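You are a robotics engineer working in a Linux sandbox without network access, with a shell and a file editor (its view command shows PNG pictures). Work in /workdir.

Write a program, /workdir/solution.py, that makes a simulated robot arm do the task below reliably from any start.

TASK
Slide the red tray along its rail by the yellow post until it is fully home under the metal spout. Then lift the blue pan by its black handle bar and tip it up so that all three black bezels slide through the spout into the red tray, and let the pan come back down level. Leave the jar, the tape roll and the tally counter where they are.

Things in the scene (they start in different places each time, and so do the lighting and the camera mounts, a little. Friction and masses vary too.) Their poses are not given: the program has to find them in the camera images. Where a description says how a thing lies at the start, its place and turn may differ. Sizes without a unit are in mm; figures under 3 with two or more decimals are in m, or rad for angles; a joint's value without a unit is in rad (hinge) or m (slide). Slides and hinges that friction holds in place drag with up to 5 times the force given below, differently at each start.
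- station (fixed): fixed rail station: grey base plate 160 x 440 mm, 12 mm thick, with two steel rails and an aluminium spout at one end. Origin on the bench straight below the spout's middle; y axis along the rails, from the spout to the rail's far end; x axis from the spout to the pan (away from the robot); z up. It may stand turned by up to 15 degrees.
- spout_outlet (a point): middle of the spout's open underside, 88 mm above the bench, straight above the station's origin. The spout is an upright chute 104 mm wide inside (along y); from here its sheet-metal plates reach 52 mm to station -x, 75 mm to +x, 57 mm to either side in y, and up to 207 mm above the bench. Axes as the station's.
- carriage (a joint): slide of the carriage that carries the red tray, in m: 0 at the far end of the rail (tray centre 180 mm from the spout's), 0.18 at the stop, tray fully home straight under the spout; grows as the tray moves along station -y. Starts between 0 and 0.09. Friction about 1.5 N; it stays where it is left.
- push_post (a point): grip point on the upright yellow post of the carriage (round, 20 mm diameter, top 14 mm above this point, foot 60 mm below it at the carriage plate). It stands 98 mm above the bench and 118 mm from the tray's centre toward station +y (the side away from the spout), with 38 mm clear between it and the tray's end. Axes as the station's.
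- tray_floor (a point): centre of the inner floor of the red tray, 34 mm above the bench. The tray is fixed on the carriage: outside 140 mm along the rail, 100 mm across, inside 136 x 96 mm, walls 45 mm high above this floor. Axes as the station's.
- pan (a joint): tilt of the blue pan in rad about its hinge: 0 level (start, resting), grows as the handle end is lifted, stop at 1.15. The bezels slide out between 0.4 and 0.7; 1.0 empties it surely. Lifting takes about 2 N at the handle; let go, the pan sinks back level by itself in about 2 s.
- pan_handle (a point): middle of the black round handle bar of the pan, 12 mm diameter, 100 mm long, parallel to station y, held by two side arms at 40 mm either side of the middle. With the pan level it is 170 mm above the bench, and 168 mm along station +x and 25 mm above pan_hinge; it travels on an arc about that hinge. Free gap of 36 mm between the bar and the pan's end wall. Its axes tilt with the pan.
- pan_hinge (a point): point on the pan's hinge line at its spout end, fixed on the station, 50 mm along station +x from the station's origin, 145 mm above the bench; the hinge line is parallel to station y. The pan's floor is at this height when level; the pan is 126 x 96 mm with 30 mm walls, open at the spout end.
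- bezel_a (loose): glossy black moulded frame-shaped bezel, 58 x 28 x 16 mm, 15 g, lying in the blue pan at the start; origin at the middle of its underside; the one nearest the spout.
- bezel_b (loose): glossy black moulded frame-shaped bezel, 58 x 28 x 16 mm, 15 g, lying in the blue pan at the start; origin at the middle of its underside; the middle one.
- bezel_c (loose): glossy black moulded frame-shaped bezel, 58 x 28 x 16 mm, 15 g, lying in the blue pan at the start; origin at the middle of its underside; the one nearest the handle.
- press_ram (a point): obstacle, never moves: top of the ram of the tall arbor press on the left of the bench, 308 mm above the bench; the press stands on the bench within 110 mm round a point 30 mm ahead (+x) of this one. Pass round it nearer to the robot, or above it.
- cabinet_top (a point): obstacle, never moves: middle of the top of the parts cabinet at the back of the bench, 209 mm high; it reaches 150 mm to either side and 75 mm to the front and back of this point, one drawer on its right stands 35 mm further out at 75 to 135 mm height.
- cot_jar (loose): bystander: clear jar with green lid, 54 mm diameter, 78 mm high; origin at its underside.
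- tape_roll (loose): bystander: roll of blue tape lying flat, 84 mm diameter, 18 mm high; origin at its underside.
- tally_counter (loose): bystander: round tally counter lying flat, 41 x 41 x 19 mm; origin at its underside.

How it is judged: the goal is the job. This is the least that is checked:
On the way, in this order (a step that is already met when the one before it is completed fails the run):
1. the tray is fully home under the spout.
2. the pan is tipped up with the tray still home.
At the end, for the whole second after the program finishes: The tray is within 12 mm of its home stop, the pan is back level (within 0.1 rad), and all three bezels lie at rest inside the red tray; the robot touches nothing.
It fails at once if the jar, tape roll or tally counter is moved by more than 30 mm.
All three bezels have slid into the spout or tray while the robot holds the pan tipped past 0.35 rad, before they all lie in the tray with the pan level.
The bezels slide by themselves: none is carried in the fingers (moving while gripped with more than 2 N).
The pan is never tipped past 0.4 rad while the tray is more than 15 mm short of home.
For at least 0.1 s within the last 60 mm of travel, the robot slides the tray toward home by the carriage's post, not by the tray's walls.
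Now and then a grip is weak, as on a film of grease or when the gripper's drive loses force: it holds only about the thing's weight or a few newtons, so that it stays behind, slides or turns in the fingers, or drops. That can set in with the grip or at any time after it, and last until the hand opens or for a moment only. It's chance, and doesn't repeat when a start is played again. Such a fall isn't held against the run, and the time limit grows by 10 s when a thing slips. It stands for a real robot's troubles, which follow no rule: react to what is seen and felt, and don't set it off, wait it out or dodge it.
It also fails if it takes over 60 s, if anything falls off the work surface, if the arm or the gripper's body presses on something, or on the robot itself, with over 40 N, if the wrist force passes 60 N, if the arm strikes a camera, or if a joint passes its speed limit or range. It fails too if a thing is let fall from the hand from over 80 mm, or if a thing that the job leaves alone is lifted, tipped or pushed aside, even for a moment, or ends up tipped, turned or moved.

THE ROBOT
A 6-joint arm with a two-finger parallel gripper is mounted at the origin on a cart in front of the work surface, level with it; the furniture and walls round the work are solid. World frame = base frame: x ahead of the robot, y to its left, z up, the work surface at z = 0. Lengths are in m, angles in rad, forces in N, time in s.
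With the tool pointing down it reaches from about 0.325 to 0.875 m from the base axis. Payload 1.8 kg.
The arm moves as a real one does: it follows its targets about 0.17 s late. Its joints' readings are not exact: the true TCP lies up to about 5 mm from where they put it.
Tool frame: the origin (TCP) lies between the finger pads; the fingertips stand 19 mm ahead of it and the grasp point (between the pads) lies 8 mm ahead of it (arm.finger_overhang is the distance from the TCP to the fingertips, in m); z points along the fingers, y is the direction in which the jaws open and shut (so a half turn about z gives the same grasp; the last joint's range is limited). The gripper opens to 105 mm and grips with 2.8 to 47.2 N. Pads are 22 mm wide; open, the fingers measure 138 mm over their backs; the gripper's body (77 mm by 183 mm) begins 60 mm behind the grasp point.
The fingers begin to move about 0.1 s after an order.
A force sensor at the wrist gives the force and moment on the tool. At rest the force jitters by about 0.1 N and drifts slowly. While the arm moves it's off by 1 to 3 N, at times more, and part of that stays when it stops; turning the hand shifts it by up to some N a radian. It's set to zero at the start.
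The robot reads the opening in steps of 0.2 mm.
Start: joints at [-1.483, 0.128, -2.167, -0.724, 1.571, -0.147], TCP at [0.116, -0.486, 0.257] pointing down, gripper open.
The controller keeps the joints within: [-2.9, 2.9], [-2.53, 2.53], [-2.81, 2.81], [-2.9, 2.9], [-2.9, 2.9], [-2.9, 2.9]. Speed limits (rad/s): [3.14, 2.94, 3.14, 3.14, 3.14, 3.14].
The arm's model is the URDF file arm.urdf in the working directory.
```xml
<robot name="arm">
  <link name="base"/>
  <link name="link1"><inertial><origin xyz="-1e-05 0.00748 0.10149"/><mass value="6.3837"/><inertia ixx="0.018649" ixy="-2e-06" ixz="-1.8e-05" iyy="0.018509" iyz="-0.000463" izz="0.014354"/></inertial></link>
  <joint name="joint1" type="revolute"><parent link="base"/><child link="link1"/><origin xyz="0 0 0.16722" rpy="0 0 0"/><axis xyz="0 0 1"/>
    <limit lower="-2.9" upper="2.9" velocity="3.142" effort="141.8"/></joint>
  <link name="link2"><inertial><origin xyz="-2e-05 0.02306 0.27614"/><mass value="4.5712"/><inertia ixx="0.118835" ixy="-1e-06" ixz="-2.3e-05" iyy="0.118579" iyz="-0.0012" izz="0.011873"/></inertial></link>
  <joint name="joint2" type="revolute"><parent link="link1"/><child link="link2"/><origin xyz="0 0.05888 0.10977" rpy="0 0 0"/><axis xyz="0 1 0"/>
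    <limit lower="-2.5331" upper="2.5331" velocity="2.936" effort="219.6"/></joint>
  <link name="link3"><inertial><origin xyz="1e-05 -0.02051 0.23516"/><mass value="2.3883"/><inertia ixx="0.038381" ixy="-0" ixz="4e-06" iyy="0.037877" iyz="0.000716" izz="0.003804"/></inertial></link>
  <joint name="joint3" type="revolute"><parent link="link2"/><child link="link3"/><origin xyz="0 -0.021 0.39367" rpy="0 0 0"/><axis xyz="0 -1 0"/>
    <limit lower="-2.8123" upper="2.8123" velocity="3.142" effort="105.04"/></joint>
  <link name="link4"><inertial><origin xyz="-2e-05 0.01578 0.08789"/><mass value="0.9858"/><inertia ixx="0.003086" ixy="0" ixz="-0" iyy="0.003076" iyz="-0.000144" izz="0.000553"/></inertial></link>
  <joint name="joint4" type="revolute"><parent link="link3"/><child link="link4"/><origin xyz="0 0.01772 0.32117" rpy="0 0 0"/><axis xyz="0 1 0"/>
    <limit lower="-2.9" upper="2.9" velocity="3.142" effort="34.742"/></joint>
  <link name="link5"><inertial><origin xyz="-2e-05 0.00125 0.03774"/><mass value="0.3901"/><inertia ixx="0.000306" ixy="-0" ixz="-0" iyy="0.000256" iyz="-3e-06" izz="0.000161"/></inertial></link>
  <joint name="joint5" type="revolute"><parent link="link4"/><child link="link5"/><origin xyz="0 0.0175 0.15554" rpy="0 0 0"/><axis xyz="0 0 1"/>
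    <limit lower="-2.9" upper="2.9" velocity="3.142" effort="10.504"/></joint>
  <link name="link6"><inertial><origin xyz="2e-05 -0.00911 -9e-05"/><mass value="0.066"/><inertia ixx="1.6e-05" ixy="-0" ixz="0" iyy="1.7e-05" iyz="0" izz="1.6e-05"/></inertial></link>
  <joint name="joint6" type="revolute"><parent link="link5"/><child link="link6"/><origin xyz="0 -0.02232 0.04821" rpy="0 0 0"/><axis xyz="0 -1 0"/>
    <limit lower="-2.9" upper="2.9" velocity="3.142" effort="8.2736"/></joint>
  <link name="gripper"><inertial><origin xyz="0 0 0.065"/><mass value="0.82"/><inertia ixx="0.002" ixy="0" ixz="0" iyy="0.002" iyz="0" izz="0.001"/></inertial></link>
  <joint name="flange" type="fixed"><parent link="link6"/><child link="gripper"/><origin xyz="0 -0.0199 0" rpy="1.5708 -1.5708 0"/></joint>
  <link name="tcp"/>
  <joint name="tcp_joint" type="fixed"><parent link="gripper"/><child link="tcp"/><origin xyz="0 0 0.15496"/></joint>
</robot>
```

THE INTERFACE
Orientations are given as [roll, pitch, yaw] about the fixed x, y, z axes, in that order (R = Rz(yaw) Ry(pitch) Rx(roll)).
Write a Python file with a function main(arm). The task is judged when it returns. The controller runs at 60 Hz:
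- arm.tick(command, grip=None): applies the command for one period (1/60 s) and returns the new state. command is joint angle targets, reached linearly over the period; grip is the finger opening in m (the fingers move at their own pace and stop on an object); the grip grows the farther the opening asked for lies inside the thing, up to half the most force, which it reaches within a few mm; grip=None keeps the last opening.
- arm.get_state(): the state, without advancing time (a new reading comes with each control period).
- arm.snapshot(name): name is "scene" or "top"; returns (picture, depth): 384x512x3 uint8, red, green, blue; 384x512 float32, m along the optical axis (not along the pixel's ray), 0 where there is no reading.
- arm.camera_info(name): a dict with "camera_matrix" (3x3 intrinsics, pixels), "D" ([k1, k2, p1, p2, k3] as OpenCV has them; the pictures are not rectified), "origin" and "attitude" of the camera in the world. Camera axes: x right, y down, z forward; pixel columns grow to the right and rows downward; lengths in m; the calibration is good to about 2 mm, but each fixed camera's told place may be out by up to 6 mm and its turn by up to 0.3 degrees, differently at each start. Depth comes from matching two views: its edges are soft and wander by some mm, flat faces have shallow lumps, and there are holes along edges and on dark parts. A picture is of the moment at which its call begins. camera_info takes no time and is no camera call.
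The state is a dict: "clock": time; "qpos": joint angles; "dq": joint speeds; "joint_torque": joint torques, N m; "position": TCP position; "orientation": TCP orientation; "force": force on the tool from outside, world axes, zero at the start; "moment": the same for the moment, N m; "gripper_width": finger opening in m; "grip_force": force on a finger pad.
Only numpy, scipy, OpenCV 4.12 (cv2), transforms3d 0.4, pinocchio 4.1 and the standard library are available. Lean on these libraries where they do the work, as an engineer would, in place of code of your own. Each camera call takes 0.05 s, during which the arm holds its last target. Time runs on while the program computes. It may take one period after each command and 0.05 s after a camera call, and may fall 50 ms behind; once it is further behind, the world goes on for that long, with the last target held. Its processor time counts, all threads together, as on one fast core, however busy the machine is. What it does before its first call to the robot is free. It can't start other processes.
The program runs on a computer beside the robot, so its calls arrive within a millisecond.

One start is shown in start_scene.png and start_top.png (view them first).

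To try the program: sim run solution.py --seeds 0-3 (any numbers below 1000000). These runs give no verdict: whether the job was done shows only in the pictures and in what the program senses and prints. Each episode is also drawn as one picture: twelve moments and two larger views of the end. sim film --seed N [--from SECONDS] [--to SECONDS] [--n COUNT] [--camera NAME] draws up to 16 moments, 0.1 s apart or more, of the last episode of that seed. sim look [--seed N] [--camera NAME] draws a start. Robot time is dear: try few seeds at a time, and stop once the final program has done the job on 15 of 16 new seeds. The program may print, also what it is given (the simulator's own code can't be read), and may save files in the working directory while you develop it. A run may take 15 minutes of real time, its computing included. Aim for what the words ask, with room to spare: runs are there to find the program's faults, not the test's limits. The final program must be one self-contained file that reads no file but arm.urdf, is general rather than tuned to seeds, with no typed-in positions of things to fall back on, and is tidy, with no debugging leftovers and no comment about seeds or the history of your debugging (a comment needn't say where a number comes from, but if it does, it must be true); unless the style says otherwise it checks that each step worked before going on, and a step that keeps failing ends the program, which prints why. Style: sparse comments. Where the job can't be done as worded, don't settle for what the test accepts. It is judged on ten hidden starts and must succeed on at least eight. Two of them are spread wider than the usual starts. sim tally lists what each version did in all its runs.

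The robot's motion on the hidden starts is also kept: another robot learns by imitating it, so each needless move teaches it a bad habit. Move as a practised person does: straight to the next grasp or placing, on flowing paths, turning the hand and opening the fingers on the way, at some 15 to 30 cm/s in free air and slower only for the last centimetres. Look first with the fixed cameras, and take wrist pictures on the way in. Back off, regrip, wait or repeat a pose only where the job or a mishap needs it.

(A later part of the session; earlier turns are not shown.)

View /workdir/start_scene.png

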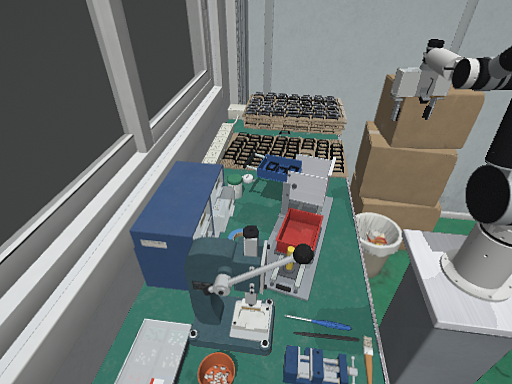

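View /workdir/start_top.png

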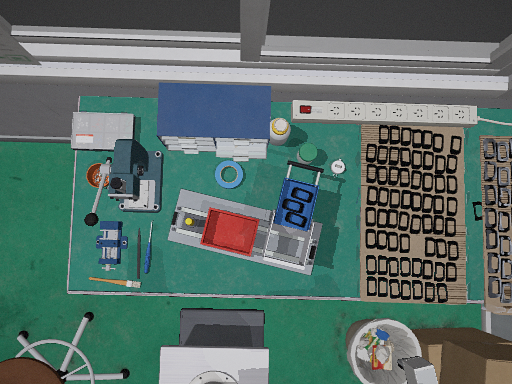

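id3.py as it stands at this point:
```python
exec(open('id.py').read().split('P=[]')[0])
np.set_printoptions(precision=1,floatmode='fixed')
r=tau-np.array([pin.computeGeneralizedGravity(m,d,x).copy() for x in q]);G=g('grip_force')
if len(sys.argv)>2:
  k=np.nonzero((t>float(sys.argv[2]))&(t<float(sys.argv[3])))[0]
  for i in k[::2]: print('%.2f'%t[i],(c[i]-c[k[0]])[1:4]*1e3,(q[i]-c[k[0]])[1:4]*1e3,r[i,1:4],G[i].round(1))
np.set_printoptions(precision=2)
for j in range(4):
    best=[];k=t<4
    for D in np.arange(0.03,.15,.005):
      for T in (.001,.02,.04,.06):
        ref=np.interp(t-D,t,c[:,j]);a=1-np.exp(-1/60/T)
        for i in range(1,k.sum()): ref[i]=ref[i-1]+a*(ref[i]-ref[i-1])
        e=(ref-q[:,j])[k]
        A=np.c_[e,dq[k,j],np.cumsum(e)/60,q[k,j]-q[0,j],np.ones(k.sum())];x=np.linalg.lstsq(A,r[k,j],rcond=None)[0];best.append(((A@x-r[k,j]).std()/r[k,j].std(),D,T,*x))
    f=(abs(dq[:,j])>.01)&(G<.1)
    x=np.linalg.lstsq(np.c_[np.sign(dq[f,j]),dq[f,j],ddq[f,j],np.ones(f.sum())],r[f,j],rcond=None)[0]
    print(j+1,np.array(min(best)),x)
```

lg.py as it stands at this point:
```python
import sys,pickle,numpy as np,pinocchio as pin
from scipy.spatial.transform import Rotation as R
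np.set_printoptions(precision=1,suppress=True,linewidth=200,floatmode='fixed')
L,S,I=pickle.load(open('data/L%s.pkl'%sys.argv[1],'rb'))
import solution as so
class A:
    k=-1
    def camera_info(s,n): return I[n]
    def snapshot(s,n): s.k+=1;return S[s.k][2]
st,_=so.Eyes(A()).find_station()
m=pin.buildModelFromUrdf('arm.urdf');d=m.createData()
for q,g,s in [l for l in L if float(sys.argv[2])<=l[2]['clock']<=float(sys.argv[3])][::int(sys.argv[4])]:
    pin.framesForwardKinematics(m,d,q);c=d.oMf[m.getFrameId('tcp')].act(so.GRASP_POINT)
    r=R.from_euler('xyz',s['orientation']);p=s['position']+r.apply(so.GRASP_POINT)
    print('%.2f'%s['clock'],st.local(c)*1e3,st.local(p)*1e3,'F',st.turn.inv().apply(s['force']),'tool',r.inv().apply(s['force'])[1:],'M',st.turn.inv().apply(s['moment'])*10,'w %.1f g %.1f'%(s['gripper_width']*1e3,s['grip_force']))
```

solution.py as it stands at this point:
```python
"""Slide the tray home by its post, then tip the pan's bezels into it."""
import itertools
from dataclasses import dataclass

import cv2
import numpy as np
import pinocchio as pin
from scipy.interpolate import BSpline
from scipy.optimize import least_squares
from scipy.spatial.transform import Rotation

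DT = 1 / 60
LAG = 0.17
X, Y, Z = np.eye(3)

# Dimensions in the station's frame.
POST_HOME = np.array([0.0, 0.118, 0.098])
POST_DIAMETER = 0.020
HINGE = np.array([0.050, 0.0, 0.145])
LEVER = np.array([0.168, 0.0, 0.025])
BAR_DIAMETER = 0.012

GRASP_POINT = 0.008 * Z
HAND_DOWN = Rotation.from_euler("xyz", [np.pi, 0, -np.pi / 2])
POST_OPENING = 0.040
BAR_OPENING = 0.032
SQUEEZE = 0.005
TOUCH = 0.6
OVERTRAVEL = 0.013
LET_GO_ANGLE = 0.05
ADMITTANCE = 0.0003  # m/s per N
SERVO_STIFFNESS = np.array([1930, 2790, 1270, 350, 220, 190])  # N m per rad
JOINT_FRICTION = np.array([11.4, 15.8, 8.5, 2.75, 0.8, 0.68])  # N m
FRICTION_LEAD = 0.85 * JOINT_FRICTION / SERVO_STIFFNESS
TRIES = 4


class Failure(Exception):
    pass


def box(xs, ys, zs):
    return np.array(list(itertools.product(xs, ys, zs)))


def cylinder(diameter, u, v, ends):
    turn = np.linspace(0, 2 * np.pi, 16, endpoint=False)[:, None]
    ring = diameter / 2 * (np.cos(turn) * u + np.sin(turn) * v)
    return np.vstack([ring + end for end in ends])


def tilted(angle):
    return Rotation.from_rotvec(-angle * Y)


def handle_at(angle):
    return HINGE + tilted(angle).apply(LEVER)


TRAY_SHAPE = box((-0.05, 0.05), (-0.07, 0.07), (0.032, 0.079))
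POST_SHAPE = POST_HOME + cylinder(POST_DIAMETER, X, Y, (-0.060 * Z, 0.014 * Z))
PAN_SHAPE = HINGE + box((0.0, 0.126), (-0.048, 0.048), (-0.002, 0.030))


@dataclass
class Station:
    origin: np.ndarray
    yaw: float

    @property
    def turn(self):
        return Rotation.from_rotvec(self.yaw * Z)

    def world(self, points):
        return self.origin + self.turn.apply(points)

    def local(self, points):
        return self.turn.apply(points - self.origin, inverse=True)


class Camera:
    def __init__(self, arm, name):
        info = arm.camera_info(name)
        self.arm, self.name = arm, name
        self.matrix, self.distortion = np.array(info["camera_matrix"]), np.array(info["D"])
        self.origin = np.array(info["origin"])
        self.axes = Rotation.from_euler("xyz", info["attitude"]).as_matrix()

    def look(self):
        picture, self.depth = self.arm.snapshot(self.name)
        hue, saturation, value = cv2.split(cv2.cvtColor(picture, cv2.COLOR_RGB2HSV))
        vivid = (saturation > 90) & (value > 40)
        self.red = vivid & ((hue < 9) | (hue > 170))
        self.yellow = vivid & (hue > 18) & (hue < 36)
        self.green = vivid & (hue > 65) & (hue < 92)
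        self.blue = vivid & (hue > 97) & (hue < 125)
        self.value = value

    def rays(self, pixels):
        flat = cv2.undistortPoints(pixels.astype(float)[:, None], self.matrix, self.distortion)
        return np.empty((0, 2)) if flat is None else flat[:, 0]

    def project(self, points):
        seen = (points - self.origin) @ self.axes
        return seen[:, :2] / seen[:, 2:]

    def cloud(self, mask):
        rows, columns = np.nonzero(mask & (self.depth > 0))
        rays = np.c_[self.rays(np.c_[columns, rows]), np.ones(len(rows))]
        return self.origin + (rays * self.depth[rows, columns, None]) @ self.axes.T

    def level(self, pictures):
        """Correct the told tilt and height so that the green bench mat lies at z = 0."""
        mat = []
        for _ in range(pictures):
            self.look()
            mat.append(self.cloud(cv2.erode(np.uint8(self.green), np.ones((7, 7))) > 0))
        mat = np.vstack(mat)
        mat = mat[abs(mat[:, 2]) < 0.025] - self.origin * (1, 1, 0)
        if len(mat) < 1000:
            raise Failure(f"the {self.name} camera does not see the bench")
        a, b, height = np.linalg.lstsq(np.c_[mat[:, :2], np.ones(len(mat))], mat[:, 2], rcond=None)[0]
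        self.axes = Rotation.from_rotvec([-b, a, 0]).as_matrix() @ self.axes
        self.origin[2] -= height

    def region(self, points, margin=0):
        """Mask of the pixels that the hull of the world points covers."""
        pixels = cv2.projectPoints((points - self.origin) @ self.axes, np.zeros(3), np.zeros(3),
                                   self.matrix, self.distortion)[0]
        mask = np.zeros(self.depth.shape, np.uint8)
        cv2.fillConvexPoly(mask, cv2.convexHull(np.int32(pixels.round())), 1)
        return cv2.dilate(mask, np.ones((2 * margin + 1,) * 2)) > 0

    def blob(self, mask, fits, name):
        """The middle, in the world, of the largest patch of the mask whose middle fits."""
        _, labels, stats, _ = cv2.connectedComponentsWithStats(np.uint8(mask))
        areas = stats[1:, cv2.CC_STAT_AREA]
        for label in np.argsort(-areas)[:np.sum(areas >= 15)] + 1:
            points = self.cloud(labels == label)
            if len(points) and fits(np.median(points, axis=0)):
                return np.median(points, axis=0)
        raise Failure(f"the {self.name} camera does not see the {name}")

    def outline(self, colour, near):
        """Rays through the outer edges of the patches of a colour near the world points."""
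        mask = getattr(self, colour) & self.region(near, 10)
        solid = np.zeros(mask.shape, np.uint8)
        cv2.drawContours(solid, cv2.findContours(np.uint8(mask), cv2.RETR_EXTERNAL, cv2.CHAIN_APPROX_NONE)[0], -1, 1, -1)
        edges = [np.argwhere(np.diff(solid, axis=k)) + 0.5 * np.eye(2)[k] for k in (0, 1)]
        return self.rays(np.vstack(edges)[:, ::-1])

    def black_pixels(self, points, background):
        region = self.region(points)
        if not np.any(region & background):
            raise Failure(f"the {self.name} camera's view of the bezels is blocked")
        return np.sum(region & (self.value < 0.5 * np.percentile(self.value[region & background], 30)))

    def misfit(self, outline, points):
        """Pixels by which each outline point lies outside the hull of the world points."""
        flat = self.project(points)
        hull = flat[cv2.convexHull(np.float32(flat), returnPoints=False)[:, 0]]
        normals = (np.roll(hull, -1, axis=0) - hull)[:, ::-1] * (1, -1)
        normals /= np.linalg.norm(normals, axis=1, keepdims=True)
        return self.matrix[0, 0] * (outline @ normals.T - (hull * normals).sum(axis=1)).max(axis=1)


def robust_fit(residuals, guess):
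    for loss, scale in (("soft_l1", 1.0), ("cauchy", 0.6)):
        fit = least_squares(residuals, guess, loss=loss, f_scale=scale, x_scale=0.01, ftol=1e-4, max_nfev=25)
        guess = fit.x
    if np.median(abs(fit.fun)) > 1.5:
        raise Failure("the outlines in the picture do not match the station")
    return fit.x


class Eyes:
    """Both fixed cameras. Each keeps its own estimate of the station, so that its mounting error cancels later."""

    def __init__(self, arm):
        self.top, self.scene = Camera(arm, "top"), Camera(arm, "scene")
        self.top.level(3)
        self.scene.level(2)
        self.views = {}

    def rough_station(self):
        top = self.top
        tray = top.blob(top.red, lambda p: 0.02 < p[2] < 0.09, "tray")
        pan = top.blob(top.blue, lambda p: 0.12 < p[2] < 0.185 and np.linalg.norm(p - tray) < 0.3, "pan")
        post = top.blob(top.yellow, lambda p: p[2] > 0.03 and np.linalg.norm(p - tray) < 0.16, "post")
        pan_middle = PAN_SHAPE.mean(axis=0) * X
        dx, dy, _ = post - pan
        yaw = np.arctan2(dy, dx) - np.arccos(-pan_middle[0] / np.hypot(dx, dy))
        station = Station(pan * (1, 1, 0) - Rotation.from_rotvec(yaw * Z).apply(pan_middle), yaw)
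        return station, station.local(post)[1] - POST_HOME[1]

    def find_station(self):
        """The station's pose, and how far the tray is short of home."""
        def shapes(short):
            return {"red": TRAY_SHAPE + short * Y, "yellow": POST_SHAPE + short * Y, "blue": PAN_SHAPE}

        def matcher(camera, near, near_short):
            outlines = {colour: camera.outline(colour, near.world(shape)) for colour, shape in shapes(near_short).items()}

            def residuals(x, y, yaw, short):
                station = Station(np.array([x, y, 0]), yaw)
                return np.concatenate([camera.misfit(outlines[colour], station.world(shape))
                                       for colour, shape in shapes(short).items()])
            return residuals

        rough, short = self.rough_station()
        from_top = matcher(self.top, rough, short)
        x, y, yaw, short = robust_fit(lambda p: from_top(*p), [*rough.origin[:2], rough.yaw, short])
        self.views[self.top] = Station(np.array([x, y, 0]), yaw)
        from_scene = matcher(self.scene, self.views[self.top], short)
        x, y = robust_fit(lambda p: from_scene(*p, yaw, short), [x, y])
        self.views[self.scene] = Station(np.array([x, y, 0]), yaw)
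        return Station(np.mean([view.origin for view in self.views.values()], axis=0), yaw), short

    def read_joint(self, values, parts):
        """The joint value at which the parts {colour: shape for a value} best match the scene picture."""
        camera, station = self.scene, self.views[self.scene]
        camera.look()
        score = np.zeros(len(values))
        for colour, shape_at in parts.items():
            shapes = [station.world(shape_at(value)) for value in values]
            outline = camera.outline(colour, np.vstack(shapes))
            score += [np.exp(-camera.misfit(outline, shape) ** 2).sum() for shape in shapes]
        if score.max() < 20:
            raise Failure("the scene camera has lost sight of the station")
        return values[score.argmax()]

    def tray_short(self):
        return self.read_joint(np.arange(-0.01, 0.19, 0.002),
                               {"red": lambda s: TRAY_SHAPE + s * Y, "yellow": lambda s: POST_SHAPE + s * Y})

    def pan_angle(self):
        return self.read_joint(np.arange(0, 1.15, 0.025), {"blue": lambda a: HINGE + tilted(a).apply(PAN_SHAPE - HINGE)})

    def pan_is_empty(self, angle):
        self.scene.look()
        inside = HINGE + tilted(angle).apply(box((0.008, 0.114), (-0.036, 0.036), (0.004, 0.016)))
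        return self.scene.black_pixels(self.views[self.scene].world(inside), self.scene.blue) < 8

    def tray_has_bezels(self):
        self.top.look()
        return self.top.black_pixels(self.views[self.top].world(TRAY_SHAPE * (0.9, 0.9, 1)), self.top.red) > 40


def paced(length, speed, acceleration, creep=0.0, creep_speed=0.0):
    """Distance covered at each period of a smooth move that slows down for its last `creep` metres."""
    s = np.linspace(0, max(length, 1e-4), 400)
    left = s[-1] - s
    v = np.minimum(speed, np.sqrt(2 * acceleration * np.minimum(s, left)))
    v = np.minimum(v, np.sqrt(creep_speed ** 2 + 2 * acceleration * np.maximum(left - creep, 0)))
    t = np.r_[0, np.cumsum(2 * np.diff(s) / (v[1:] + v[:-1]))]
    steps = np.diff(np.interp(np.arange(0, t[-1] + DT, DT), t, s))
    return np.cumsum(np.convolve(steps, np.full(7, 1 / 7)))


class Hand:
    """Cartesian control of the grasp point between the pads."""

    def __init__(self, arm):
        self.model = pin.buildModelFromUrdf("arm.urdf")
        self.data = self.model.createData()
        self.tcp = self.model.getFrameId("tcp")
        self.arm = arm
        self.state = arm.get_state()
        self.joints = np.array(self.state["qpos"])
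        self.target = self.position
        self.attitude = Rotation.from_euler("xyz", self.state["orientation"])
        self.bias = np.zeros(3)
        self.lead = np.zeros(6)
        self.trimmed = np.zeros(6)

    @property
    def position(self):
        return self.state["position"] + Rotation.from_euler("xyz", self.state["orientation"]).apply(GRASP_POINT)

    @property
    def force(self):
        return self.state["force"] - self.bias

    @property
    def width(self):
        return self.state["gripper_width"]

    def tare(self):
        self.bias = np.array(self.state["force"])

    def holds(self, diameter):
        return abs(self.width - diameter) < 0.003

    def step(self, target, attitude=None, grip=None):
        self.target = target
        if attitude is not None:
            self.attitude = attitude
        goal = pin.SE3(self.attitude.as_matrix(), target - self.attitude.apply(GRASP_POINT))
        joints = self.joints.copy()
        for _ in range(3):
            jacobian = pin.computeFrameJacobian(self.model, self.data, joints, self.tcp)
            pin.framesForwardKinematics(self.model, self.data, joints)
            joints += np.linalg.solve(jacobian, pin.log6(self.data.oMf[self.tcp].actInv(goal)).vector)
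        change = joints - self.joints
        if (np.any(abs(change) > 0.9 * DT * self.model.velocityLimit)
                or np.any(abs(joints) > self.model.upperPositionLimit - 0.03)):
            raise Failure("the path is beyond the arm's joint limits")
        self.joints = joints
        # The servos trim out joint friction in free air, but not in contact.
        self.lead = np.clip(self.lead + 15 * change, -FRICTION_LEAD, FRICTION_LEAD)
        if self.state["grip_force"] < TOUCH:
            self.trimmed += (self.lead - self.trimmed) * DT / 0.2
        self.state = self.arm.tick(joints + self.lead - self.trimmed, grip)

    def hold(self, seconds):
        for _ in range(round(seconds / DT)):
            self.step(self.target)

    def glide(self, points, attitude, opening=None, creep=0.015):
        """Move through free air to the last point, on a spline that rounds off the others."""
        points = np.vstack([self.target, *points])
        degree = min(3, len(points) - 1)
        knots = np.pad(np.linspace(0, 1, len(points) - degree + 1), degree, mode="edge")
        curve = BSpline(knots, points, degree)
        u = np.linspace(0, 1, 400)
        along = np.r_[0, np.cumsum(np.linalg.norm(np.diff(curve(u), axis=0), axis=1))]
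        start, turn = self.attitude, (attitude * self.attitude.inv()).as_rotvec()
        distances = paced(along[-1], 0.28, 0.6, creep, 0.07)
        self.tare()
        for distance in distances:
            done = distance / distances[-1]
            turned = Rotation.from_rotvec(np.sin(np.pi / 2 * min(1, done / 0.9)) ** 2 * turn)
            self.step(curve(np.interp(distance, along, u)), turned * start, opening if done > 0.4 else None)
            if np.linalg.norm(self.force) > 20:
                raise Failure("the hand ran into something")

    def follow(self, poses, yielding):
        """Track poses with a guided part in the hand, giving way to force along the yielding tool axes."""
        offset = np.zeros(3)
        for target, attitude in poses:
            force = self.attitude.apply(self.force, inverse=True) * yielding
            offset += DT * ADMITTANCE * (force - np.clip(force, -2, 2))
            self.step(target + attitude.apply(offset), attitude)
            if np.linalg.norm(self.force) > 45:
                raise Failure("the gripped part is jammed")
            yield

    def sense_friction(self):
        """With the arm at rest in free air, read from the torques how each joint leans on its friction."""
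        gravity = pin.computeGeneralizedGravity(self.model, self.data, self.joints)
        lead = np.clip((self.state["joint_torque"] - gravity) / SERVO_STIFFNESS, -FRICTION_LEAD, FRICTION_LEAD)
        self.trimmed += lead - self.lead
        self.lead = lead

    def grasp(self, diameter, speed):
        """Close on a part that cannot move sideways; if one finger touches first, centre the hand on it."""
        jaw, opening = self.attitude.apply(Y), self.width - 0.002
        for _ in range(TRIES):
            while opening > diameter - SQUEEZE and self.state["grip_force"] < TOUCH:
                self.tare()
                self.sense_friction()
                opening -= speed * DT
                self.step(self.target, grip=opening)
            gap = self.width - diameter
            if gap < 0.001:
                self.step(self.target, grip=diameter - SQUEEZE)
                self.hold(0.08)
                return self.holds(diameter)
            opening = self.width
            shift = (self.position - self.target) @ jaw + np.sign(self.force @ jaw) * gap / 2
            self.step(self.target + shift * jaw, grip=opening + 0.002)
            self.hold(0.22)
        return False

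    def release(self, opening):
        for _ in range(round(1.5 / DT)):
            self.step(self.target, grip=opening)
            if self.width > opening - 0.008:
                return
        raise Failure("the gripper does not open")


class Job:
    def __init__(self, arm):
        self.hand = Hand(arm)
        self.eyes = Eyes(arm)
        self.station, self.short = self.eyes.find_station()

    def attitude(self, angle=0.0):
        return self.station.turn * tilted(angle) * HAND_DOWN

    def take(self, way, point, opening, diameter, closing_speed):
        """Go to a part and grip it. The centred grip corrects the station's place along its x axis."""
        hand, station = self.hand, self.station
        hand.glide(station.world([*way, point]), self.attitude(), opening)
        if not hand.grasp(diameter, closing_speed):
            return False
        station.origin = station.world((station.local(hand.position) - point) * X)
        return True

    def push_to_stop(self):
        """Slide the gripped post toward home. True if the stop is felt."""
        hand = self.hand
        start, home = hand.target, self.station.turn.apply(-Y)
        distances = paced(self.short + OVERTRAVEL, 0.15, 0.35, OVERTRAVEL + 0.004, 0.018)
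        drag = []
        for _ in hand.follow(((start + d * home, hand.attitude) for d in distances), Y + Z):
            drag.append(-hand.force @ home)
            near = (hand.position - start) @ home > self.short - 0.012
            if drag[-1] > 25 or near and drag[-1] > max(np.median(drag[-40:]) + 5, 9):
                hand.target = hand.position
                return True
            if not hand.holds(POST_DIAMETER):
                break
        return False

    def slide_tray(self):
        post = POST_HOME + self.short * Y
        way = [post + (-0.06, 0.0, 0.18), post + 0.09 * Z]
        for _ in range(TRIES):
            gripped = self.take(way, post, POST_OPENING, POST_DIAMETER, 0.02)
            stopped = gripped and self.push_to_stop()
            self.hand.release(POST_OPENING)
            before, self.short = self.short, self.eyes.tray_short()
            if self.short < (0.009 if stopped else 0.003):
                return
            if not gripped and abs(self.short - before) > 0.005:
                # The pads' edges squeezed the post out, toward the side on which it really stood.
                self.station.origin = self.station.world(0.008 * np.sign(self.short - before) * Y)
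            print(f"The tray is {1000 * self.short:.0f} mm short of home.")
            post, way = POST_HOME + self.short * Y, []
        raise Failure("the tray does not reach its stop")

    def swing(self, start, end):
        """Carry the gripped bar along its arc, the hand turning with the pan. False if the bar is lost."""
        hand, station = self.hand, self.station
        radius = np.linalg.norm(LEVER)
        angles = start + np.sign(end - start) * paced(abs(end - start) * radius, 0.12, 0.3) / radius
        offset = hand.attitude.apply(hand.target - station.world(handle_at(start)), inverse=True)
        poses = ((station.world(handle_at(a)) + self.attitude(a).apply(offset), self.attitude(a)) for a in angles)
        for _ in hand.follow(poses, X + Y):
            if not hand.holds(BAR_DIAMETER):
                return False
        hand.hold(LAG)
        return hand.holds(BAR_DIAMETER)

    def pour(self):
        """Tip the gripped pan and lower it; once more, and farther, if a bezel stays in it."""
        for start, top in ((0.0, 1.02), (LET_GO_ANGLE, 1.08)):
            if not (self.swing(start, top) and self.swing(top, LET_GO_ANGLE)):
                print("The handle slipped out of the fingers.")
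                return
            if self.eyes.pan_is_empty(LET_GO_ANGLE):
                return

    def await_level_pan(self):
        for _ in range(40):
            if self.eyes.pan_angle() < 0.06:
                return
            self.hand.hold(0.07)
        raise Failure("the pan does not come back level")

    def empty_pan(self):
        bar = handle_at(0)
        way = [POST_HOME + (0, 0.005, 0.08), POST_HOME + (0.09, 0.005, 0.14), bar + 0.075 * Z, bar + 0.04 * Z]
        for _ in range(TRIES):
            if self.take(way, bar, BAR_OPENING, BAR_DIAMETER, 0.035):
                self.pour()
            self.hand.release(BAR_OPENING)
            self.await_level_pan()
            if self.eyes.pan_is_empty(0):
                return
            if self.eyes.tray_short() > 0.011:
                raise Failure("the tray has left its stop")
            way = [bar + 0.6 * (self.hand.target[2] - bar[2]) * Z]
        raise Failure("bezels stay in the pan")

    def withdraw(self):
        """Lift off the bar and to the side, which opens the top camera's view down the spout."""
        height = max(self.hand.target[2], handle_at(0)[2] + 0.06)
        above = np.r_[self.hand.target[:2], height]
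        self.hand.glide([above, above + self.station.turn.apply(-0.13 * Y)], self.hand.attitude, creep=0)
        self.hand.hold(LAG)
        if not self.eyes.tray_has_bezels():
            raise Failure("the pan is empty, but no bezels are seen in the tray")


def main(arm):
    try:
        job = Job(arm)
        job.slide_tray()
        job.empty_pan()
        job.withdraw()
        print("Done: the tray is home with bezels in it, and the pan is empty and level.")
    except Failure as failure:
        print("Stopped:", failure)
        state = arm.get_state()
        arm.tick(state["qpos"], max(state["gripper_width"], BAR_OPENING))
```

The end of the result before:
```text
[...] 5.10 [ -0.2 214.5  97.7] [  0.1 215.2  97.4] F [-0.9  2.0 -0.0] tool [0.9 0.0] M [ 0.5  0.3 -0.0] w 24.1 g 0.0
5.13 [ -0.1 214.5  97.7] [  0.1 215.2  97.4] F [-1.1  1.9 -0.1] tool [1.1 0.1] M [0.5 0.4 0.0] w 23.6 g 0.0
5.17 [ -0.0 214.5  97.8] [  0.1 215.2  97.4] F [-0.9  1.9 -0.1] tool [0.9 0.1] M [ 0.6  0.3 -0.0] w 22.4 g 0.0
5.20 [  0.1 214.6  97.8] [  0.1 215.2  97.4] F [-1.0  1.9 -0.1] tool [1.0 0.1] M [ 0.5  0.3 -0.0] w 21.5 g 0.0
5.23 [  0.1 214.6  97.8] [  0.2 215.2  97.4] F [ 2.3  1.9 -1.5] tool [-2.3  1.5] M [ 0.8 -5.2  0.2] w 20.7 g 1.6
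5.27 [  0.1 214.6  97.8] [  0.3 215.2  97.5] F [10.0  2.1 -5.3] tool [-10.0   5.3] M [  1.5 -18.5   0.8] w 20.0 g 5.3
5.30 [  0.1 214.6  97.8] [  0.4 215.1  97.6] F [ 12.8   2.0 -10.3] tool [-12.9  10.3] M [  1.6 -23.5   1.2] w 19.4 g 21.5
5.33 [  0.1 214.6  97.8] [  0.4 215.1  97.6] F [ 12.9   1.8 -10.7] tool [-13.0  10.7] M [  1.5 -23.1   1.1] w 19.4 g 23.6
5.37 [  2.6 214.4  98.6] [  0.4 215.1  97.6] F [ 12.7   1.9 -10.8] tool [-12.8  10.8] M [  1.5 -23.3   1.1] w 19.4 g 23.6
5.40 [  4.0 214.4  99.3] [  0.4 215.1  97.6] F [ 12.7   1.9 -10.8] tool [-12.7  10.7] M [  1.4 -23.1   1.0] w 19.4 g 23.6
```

```bash
cd /workdir; cat > id4.py <<'E'
# offline joint model fitted to the small centring moves
import pickle,numpy as np,pinocchio as pin
from scipy.optimize import least_squares
np.set_printoptions(precision=3,suppress=True,linewidth=200)
m=pin.buildModelFromUrdf('arm.urdf');d=m.createData();D=[]
for f in '3c18c 63a8d 11126 a51d6 b5ddb'.split():
    L=pickle.load(open('data/L%s.pkl'%f,'rb'))[0];g=lambda k:np.array([l[2][k] for l in L])
    G=g('grip_force');i=np.argmax(G>.6);s=slice(i-8,i+50);q=g('qpos')[s]
    D.append((np.array([l[0] for l in L])[s],q,g('dq')[s],g('joint_torque')[s]-[pin.computeGeneralizedGravity(m,d,x).copy() for x in q],G[s]))
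for j in (0,1,2,3,5):
    def res(p):
        kp,kd,Ti,dl,T=p;o=[]
        for c,q,dq,r,G in D:
            t=np.arange(len(c))/60;ref=np.interp(t-dl,t,c[:,j]);a=1-np.exp(-1/60/T)
            for i in range(1,len(t)): ref[i]=ref[i-1]+a*(ref[i]-ref[i-1])
            e=ref-q[:,j];x=kp*(e-kd*np.gradient(q[:,j])*60+np.cumsum(e*(G<.3))/60/Ti)-r[:,j];o.append(x-x[:6].mean())
        return np.concatenate(o)
    f=least_squares(res,[1000,.06,.2,.025,.06],x_scale=[1000,.1,.1,.1,.1],bounds=(1e-3,np.inf));print(j+1,f.x,f.fun.std())
E
python id4.py; python id3.py 63a8d 4.35 4.9 | head -17; python lg.py a51d6 10.2 11.1 2
```

```text
1 [1391.833    0.121    0.154    0.029    0.022] 0.44585401890326937
2 [2344.357    0.108    0.186    0.029    0.036] 0.910008227327628
3 [1464.834    0.042    0.266    0.012    0.127] 0.525080501434239
4 [484.785   0.025   0.217   0.03    0.127] 0.06570318540451389
6 [285.961   0.01    0.165   0.048   0.115] 0.059758540622380944
4.37 [0.0 0.0 0.0] [-0.1 -0.1  0.0] [16.1  8.1 -2.7] 0.0
4.40 [-0.0  0.0  0.0] [-0.1 -0.1 -0.0] [16.1  8.1 -2.7] 0.3
4.43 [ 0.5  1.8 14.6] [-0.0  0.2 -0.3] [15.9  7.2 -2.5] 2.2
4.47 [ 0.5  1.8 14.6] [ 0.1  0.7 -0.3] [15.3  6.7 -1.6] 3.9
4.50 [ 0.5  1.8 14.6] [ 0.4  1.2 -0.2] [14.2  6.4 -0.1] 12.5
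4.53 [ 0.5  1.8 14.6] [ 0.6  1.4 -0.3] [13.5  7.6  1.2] 0.9
4.57 [ 0.5  1.8 13.5] [ 0.7  1.4 -0.3] [14.7  8.0  2.5] 0.0
4.60 [ 0.5  1.8 11.6] [ 0.7  1.4 -0.1] [14.9  8.1  3.3] 0.0
4.63 [0.5 1.8 9.9] [0.7 1.3 1.7] [14.8  8.3  2.8] 0.0
4.67 [0.5 1.8 8.5] [0.7 1.3 3.7] [14.8  8.4  2.5] 0.0
4.70 [0.5 1.8 7.4] [0.7 1.3 4.8] [14.7  8.5  2.5] 0.0
4.73 [0.5 1.8 6.4] [0.7 1.3 5.1] [14.6  8.6  2.6] 0.0
4.77 [0.5 1.8 5.6] [0.7 1.3 5.1] [14.5  8.8  2.6] 0.0
4.80 [-0.7 -2.2  2.4] [0.8 1.8 5.1] [14.4  6.9  2.4] 3.7
4.83 [-0.7 -2.2  2.4] [0.9 2.6 5.2] [13.3  4.9  1.9] 5.4
4.87 [-0.7 -2.2  2.4] [1.0 3.0 5.2] [12.2  4.0  1.4] 9.4
1 [   0.22    0.03    0.00  970.35 -163.51 7054.10 -923.81    1.75] [11.48 10.24  4.57  0.01]
10.20 [216.4   0.0 170.0] [217.3  -0.0 171.7] F [ 1.9 -0.8  0.5] tool [-1.9 -0.5] M [-0.1 -0.4 -0.1] w 23.8 g 0.0
10.23 [216.4   0.0 170.0] [217.2  -0.0 171.5] F [ 1.9 -0.8  0.6] tool [-1.9 -0.6] M [-0.1 -0.3 -0.1] w 22.8 g 0.0
10.27 [216.4   0.0 170.0] [217.1  -0.0 171.4] F [ 1.9 -0.7  0.4] tool [-1.9 -0.4] M [-0.2 -0.3 -0.2] w 21.5 g 0.0
10.30 [216.4   0.0 170.0] [217.0  -0.0 171.2] F [ 2.0 -0.9  0.4] tool [-2.0 -0.4] M [-0.1 -0.4 -0.3] w 20.5 g 0.0
10.33 [216.4   0.0 170.0] [216.9  -0.1 171.1] F [ 1.8 -0.9  0.3] tool [-1.8 -0.3] M [-0.3 -0.2 -0.2] w 19.2 g 0.0
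10.37 [216.4   0.0 170.0] [216.8  -0.1 170.9] F [ 1.5 -0.8  0.2] tool [-1.5 -0.2] M [-0.3 -0.3 -0.2] w 18.1 g 0.0
10.40 [216.4   0.0 170.0] [216.8  -0.0 170.7] F [ 1.5 -1.0  0.3] tool [-1.5 -0.3] M [-0.2 -0.2 -0.1] w 16.9 g 0.0
10.43 [216.4   0.0 170.0] [216.7  -0.0 170.6] F [ 1.7 -1.0  0.3] tool [-1.7 -0.3] M [-0.3 -0.3 -0.2] w 15.6 g 0.0
10.47 [216.4   0.0 170.0] [216.7  -0.0 170.5] F [ 1.7 -0.7  0.4] tool [-1.7 -0.4] M [-0.2 -0.3 -0.1] w 14.6 g 0.0
10.50 [216.6  -0.2 176.6] [216.5  -0.1 170.3] F [-9.8  0.6  6.7] tool [ 9.8 -6.7] M [ 1.8 21.4 -0.6] w 13.5 g 5.6
10.53 [216.6  -0.2 176.6] [216.1  -0.1 170.1] F [-22.2   3.0  16.5] tool [ 22.2 -16.5] M [ 6.0 45.5 -0.7] w 12.4 g 12.0
10.57 [216.6  -0.2 176.6] [215.8  -0.1 169.9] F [-26.2   3.1  25.2] tool [ 26.2 -25.2] M [ 7.2 53.1 -1.3] w 11.6 g 23.7
10.60 [216.6  -0.2 176.6] [215.9  -0.1 169.9] F [-7.3 -0.1  9.5] tool [ 7.3 -9.5] M [ 1.3 16.6 -0.5] w 12.4 g 4.3
10.63 [216.5  -0.2 176.0] [215.7  -0.1 169.4] F [ 0.9 -1.1 -1.5] tool [-0.9  1.5] M [-0.4  0.5 -0.1] w 14.1 g 0.0
10.67 [216.4  -0.2 175.1] [215.8  -0.1 169.7] F [ 1.8 -1.0  1.3] tool [-1.8 -1.3] M [-0.2 -0.5 -0.1] w 15.0 g 0.0
10.70 [216.3  -0.1 174.2] [215.7  -0.0 169.4] F [ 1.3 -0.8 -0.4] tool [-1.3  0.4] M [-0.1  0.1 -0.1] w 15.4 g 0.0
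10.73 [216.2  -0.1 173.6] [215.8  -0.1 169.6] F [ 1.7 -1.1  0.5] tool [-1.7 -0.5] M [-0.3 -0.2 -0.1] w 15.6 g 0.0
10.77 [216.1  -0.1 173.0] [215.8  -0.1 169.6] F [ 1.3 -1.1 -0.1] tool [-1.3  0.1] M [-0.3 -0.2 -0.0] w 15.8 g 0.0
10.80 [216.0  -0.1 172.5] [215.9  -0.1 169.8] F [ 1.6 -0.9  0.5] tool [-1.6 -0.5] M [-0.2 -0.4 -0.1] w 15.8 g 0.0
10.83 [216.0  -0.1 172.1] [215.9  -0.1 169.7] F [ 1.6 -1.0  0.2] tool [-1.6 -0.2] M [-0.2 -0.3 -0.0] w 15.2 g 0.0
10.87 [215.9  -0.1 171.8] [216.0  -0.1 169.8] F [ 1.7 -0.8  0.6] tool [-1.7 -0.6] M [-0.2 -0.4 -0.1] w 13.9 g 0.0
10.90 [215.9  -0.0 171.5] [215.9  -0.1 169.7] F [-1.5 -0.9  1.7] tool [ 1.5 -1.7] M [ 0.1  6.3 -0.4] w 12.4 g 1.9
10.93 [215.9  -0.0 171.5] [215.6  -0.1 169.6] F [-6.6 -1.2  6.4] tool [ 6.6 -6.4] M [-0.5 15.0 -1.0] w 11.6 g 23.8
10.97 [215.9  -0.0 171.5] [215.5  -0.1 169.7] F [ 2.2 -2.5  0.4] tool [-2.2 -0.4] M [-2.9 -1.0 -1.1] w 11.6 g 23.6
11.00 [215.9  -0.0 171.5] [215.5  -0.1 169.9] F [ 1.0 -2.3 -0.3] tool [-1.0  0.3] M [-2.8  1.3 -1.0] w 11.6 g 23.6
11.03 [215.9   0.2 171.6] [215.5  -0.1 170.0] F [ 0.2 -2.2 -0.7] tool [-0.2  0.8] M [-2.7  2.4 -1.1] w 11.6 g 23.6
11.07 [216.0   0.6 171.7] [215.5  -0.1 170.1] F [-0.5 -2.1 -0.9] tool [0.5 0.9] M [-2.6  3.9 -1.0] w 11.6 g 23.6
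11.10 [215.9   0.6 172.1] [215.5  -0.1 170.1] F [-1.1 -2.1 -1.1] tool [1.1 1.1] M [-2.5  4.9 -1.1] w 11.6 g 23.6
```

```bash
cd /workdir; sed -i 's/\[1930, 2790, 1270, 350, 220, 190\]/[1900, 2700, 1450, 490, 290, 290]/; s/if gap < 0.001:/if gap < 0.0013:/; s/grip=opening + 0.002)/grip=opening + 0.001)/; s/BAR_OPENING = 0.032/BAR_OPENING = 0.030/; s/BAR_DIAMETER, 0.035)/BAR_DIAMETER, 0.028)/' solution.py
cat solution.py wrap.txt > dbg.py; sim run dbg.py --seeds 6-11 | grep -v -e release -e glide -e grasp
```

```text
seed 6: ran (17.82 s)
  peaks (forces smoothed over 0.04 s; joint_speed as a share of its limit): {'wrist_N': 31.12, 'joint_speed': 0.43}
  printed:
    0.25 find_station (Station(origin=array([ 0.43420541, -0.18475643,  0.        ]), yaw=np.float64(-0.25392599110553116)), np.float64(0.1790554448013861)) w 105.3 Fmax 0.0 
    5.27 take True w 19.4 Fmax 28.8 [ 432.9 -184.4    0. ]
    7.15 push_to_stop True w 19.4 Fmax 11.6 
    7.42 tray_short 0.004 w 37.8 Fmax 0.0 
    10.67 take True w 11.6 Fmax 39.3 [ 431.8 -184.1    0. ]
    12.78 swing True w 11.6 Fmax 7.9 
    14.83 swing True w 11.6 Fmax 14.6 
    14.88 black_pixels 0 w 11.6 Fmax 0.0 
    15.13 pan_angle 0.0 w 27.6 Fmax 0.0 
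    15.18 black_pixels 0 w 29.1 Fmax 0.0 
    16.52 black_pixels 226 w 30.0 Fmax 0.0 
    Done: the tray is home with bezels in it, and the pan is empty and level.
    data/La51d6.pkl
seed 7: ran (17.38 s)
  peaks (forces smoothed over 0.04 s; joint_speed as a share of its limit): {'wrist_N': 33.56, 'joint_speed': 0.42}
  printed:
    0.25 find_station (Station(origin=array([ 0.42252955, -0.22240456,  0.        ]), yaw=np.float64(-0.1734903901356192)), np.float64(0.1293257170677871)) w 105.3 Fmax 0.0 
    4.93 take True w 19.4 Fmax 7.6 [ 426.5 -223.1    0. ]
    6.73 push_to_stop True w 19.4 Fmax 16.6 
    7.00 tray_short -0.002 w 37.8 Fmax 0.0 
    10.23 take True w 11.6 Fmax 42.7 [ 425.5 -222.9    0. ]
    12.35 swing True w 11.6 Fmax 12.5 
    14.40 swing True w 11.6 Fmax 13.4 
    14.45 black_pixels 0 w 11.6 Fmax 0.0 
    14.70 pan_angle 0.0 w 27.6 Fmax 0.0 
    14.75 black_pixels 0 w 29.1 Fmax 0.0 
    16.08 black_pixels 195 w 30.0 Fmax 0.0 
    Done: the tray is home with bezels in it, and the pan is empty and level.
    data/L35479.pkl
seed 8: ran (17.32 s)
  peaks (forces smoothed over 0.04 s; joint_speed as a share of its limit): {'wrist_N': 17.5, 'joint_speed': 0.44}
  printed:
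    0.25 find_station (Station(origin=array([ 0.42319605, -0.15484229,  0.        ]), yaw=np.float64(-0.15359231019173397)), np.float64(0.15927699692090355)) w 105.3 Fmax 0.0 
    5.23 take True w 19.4 Fmax 23.0 [ 419.3 -154.2    0. ]
    7.02 push_to_stop True w 19.4 Fmax 14.8 
    7.28 tray_short 0.002 w 37.8 Fmax 0.0 
    10.17 take True w 11.6 Fmax 11.5 [ 419.3 -154.2    0. ]
    12.28 swing True w 11.6 Fmax 13.7 
    14.33 swing True w 11.6 Fmax 10.5 
    14.38 black_pixels 0 w 11.6 Fmax 0.0 
    14.63 pan_angle 0.0 w 27.6 Fmax 0.0 
    14.68 black_pixels 0 w 29.1 Fmax 0.0 
    16.02 black_pixels 261 w 30.0 Fmax 0.0 
    Done: the tray is home with bezels in it, and the pan is empty and level.
    data/Lcaff1.pkl
seed 9: ran (16.83 s)
  peaks (forces smoothed over 0.04 s; joint_speed as a share of its limit): {'wrist_N': 32.64, 'joint_speed': 0.4}
  printed:
    0.25 find_station (Station(origin=array([ 0.44622318, -0.23338946,  0.        ]), yaw=np.float64(-0.15767534065275543)), np.float64(0.1539073350932843)) w 105.3 Fmax 0.0 
    5.00 take True w 19.4 Fmax 25.5 [ 444. -233.    0.]
    6.57 push_to_stop True w 19.4 Fmax 30.9 
    6.83 tray_short 0.002 w 37.8 Fmax 0.0 
    9.68 take True w 11.6 Fmax 4.8 [ 444.4 -233.1    0. ]
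    11.80 swing True w 11.6 Fmax 11.3 
    13.85 swing True w 11.6 Fmax 9.7 
    13.90 black_pixels 1 w 11.6 Fmax 0.0 
    14.15 pan_angle 0.0 w 27.6 Fmax 0.0 
    14.20 black_pixels 1 w 29.1 Fmax 0.0 
    15.53 black_pixels 258 w 30.0 Fmax 0.0 
    Done: the tray is home with bezels in it, and the pan is empty and level.
    data/L6e533.pkl
seed 10: ran (16.73 s)
  peaks (forces smoothed over 0.04 s; joint_speed as a share of its limit): {'wrist_N': 13.58, 'joint_speed': 0.44}
  printed:
    0.25 find_station (Station(origin=array([ 0.42082064, -0.1799972 ,  0.        ]), yaw=np.float64(-0.28782250390289593)), np.float64(0.14841662525531168)) w 105.3 Fmax 0.0 
    4.80 take True w 19.4 Fmax 3.0 [ 420.8 -180.     0. ]
    6.47 push_to_stop True w 19.4 Fmax 13.0 
    6.73 tray_short 0.0 w 37.8 Fmax 0.0 
    9.58 take True w 11.6 Fmax 5.8 [ 421.3 -180.1    0. ]
    11.70 swing True w 11.6 Fmax 12.3 
    13.75 swing True w 11.6 Fmax 8.4 
    13.80 black_pixels 0 w 11.6 Fmax 0.0 
    14.05 pan_angle 0.0 w 27.6 Fmax 0.0 
    14.10 black_pixels 1 w 29.1 Fmax 0.0 
    15.43 black_pixels 277 w 30.0 Fmax 0.0 
    Done: the tray is home with bezels in it, and the pan is empty and level.
    data/L42709.pkl
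seed 11: ran (17.23 s)
  peaks (forces smoothed over 0.04 s; joint_speed as a share of its limit): {'wrist_N': 23.51, 'joint_speed': 0.41}
  printed:
    0.25 find_station (Station(origin=array([ 0.42734539, -0.24192482,  0.        ]), yaw=np.float64(-0.24268356675672828)), np.float64(0.18096996756255998)) w 105.3 Fmax 0.0 
    5.08 take True w 19.4 Fmax 10.1 [ 428.9 -242.3    0. ]
    6.95 push_to_stop True w 19.4 Fmax 25.1 
    7.22 tray_short 0.004 w 37.8 Fmax 0.0 
    10.08 take True w 11.6 Fmax 15.6 [ 428.8 -242.3    0. ]
    12.20 swing True w 11.6 Fmax 15.1 
    14.25 swing True w 11.6 Fmax 10.6 
    14.30 black_pixels 1 w 11.6 Fmax 0.0 
    14.55 pan_angle 0.0 w 27.6 Fmax 0.0 
    14.60 black_pixels 1 w 29.1 Fmax 0.0 
    15.93 black_pixels 266 w 30.0 Fmax 0.0 
    Done: the tray is home with bezels in it, and the pan is empty and level.
    data/Lfbd61.pkl
seed 6 drawn, picture: /workdir/pics/film_31_6.png
seed 7 drawn, picture: /workdir/pics/film_31_7.png
seed 8 drawn, picture: /workdir/pics/film_31_8.png
seed 9 drawn, picture: /workdir/pics/film_31_9.png
seed 10 drawn, picture: /workdir/pics/film_31_10.png
seed 11 drawn, picture: /workdir/pics/film_31_11.png
6 run
```

```bash
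cd /workdir; cat > ends.py <<'E'
import sys,pickle,numpy as np,cv2,solution as so
o=[]
for f in sys.argv[1:]:
    L,S,I=pickle.load(open('data/L%s.pkl'%f,'rb'))
    class A:
        k=-1
        def camera_info(s,n): return I[n]
        def snapshot(s,n): s.k+=1;return S[s.k][2]
    e=so.Eyes(A());st,_=e.find_station();col=[]
    for c in(e.top,e.scene):
        im=[r for t,n,r in S if n==c.name][-1][0];u,v=(c.project(st.world(np.array([[.04,.02,.09]])))[0]*c.matrix[0,0]+c.matrix[:2,2]).astype(int)
        col.append(cv2.resize(im[v-45:v+45,u-45:u+45,::-1],None,fx=3.3,fy=3.3,interpolation=cv2.INTER_CUBIC))
    inside=so.HINGE+so.box((0.008,0.114),(-0.036,0.036),(0.004,0.016))
    print(f,'black in full pan',e.scene.black_pixels(e.views[e.scene].world(inside),e.scene.blue),[e.scene.black_pixels(e.views[e.scene].world(so.HINGE+so.box((a,a+.035),(-0.036,0.036),(0.004,0.016))),e.scene.blue).item() for a in(.008,.043,.079)])
    o.append(np.vstack(col))
cv2.imwrite('pics/a.png',np.hstack(o))
E
python ends.py a51d6 35479 caff1 6e533 42709 fbd61; python lg.py 35479 9.55 10.3 2
```

View /workdir/pics/a.png

```text
a51d6 black in full pan 50 [15, 29, 14]
35479 black in full pan 47 [21, 23, 14]
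caff1 black in full pan 68 [23, 25, 30]
6e533 black in full pan 32 [12, 19, 10]
42709 black in full pan 64 [23, 29, 23]
fbd61 black in full pan 77 [25, 43, 20]
9.55 [222.0   0.0 170.0] [222.9  -0.3 171.5] F [ 0.4 -0.5  0.2] tool [-0.4 -0.2] M [-0.1  0.0 -0.1] w 18.4 g 0.0
9.58 [222.1   0.0 170.0] [222.7  -0.2 171.1] F [ 0.3 -0.5 -0.2] tool [-0.3  0.2] M [-0.3  0.1  0.0] w 17.3 g 0.0
9.62 [222.1   0.0 170.0] [222.5  -0.2 170.9] F [ 0.2 -0.4  0.2] tool [-0.2 -0.2] M [-0.2  0.0  0.1] w 16.5 g 0.0
9.65 [222.1   0.0 170.0] [222.4  -0.1 170.7] F [ 0.2 -0.8  0.2] tool [-0.2 -0.2] M [-0.3  0.0  0.0] w 15.6 g 0.0
9.68 [222.1   0.0 170.0] [222.4  -0.1 170.5] F [-0.3 -0.7  0.8] tool [ 0.3 -0.8] M [-0.2  1.6 -0.2] w 14.6 g 0.5
9.72 [222.2  -0.3 176.8] [222.1  -0.2 170.4] F [-11.7   1.0   7.3] tool [11.7 -7.3] M [ 3.5 23.2 -0.7] w 13.7 g 6.0
9.75 [222.2  -0.3 176.8] [221.8  -0.2 170.2] F [-20.8   3.5  15.2] tool [ 20.8 -15.2] M [ 8.0 40.3 -0.9] w 12.9 g 10.5
9.78 [222.2  -0.3 176.8] [221.5  -0.2 170.0] F [-29.0   5.6  23.7] tool [ 29.0 -23.7] M [11.5 55.8 -1.0] w 12.0 g 14.5
9.82 [222.2  -0.3 176.8] [221.5  -0.3 170.0] F [-12.3   1.2  12.6] tool [ 12.3 -12.6] M [ 4.2 23.9 -0.6] w 12.4 g 6.1
9.85 [222.1  -0.3 176.3] [221.3  -0.2 169.5] F [-0.1 -0.6 -1.8] tool [0.1 1.8] M [-0.1  0.6 -0.0] w 13.7 g 0.0
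9.88 [222.0  -0.2 175.3] [221.4  -0.3 169.8] F [ 0.6 -1.1  1.1] tool [-0.6 -1.1] M [-0.4 -0.1 -0.1] w 14.6 g 0.0
9.92 [221.8  -0.2 174.4] [221.2  -0.3 169.5] F [ 0.2 -1.0 -0.6] tool [-0.2  0.6] M [-0.3  0.3 -0.0] w 14.8 g 0.0
9.95 [221.7  -0.2 173.7] [221.3  -0.3 169.7] F [ 0.7 -1.2  1.0] tool [-0.7 -1.0] M [-0.3 -0.1 -0.1] w 15.0 g 0.0
9.98 [221.7  -0.1 173.1] [221.3  -0.3 169.6] F [ 0.5 -0.9 -0.4] tool [-0.5  0.4] M [-0.3  0.1 -0.1] w 15.0 g 0.0
10.02 [221.6  -0.1 172.6] [221.3  -0.3 169.7] F [ 0.5 -0.6  0.4] tool [-0.5 -0.4] M [-0.3 -0.1  0.1] w 15.2 g 0.0
10.05 [221.5  -0.1 172.2] [221.4  -0.4 169.8] F [ 0.6 -0.9 -0.2] tool [-0.6  0.2] M [-0.2 -0.1  0.0] w 14.8 g 0.0
10.08 [221.5  -0.1 171.9] [221.5  -0.4 169.9] F [ 0.8 -0.9  0.1] tool [-0.8 -0.1] M [-0.3 -0.2  0.0] w 13.7 g 0.0
10.12 [221.4  -0.1 171.6] [221.5  -0.4 170.0] F [ 0.2 -1.0  0.0] tool [-0.2 -0.0] M [-0.3  0.9 -0.1] w 12.9 g 0.4
10.15 [221.4  -0.1 171.4] [221.2  -0.4 169.9] F [-5.1 -1.4  2.5] tool [ 5.1 -2.5] M [-1.0 10.4 -0.4] w 12.0 g 2.7
10.18 [221.4  -0.1 171.4] [221.0  -0.4 170.0] F [ 1.7 -2.0 -1.0] tool [-1.7  1.0] M [-2.3 -2.6 -1.0] w 11.6 g 23.6
10.22 [221.4  -0.1 171.4] [221.0  -0.4 170.1] F [-0.1 -1.0 -1.1] tool [0.1 1.1] M [-0.8  0.7 -1.0] w 11.6 g 23.6
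10.25 [221.4   0.0 171.4] [221.0  -0.4 170.3] F [-0.4 -1.0 -1.5] tool [0.4 1.5] M [-0.6  1.5 -1.0] w 11.6 g 23.6
10.28 [221.5   0.1 171.5] [221.0  -0.4 170.3] F [-1.4 -0.8 -1.4] tool [1.4 1.4] M [-0.3  3.5 -1.0] w 11.6 g 23.6
```

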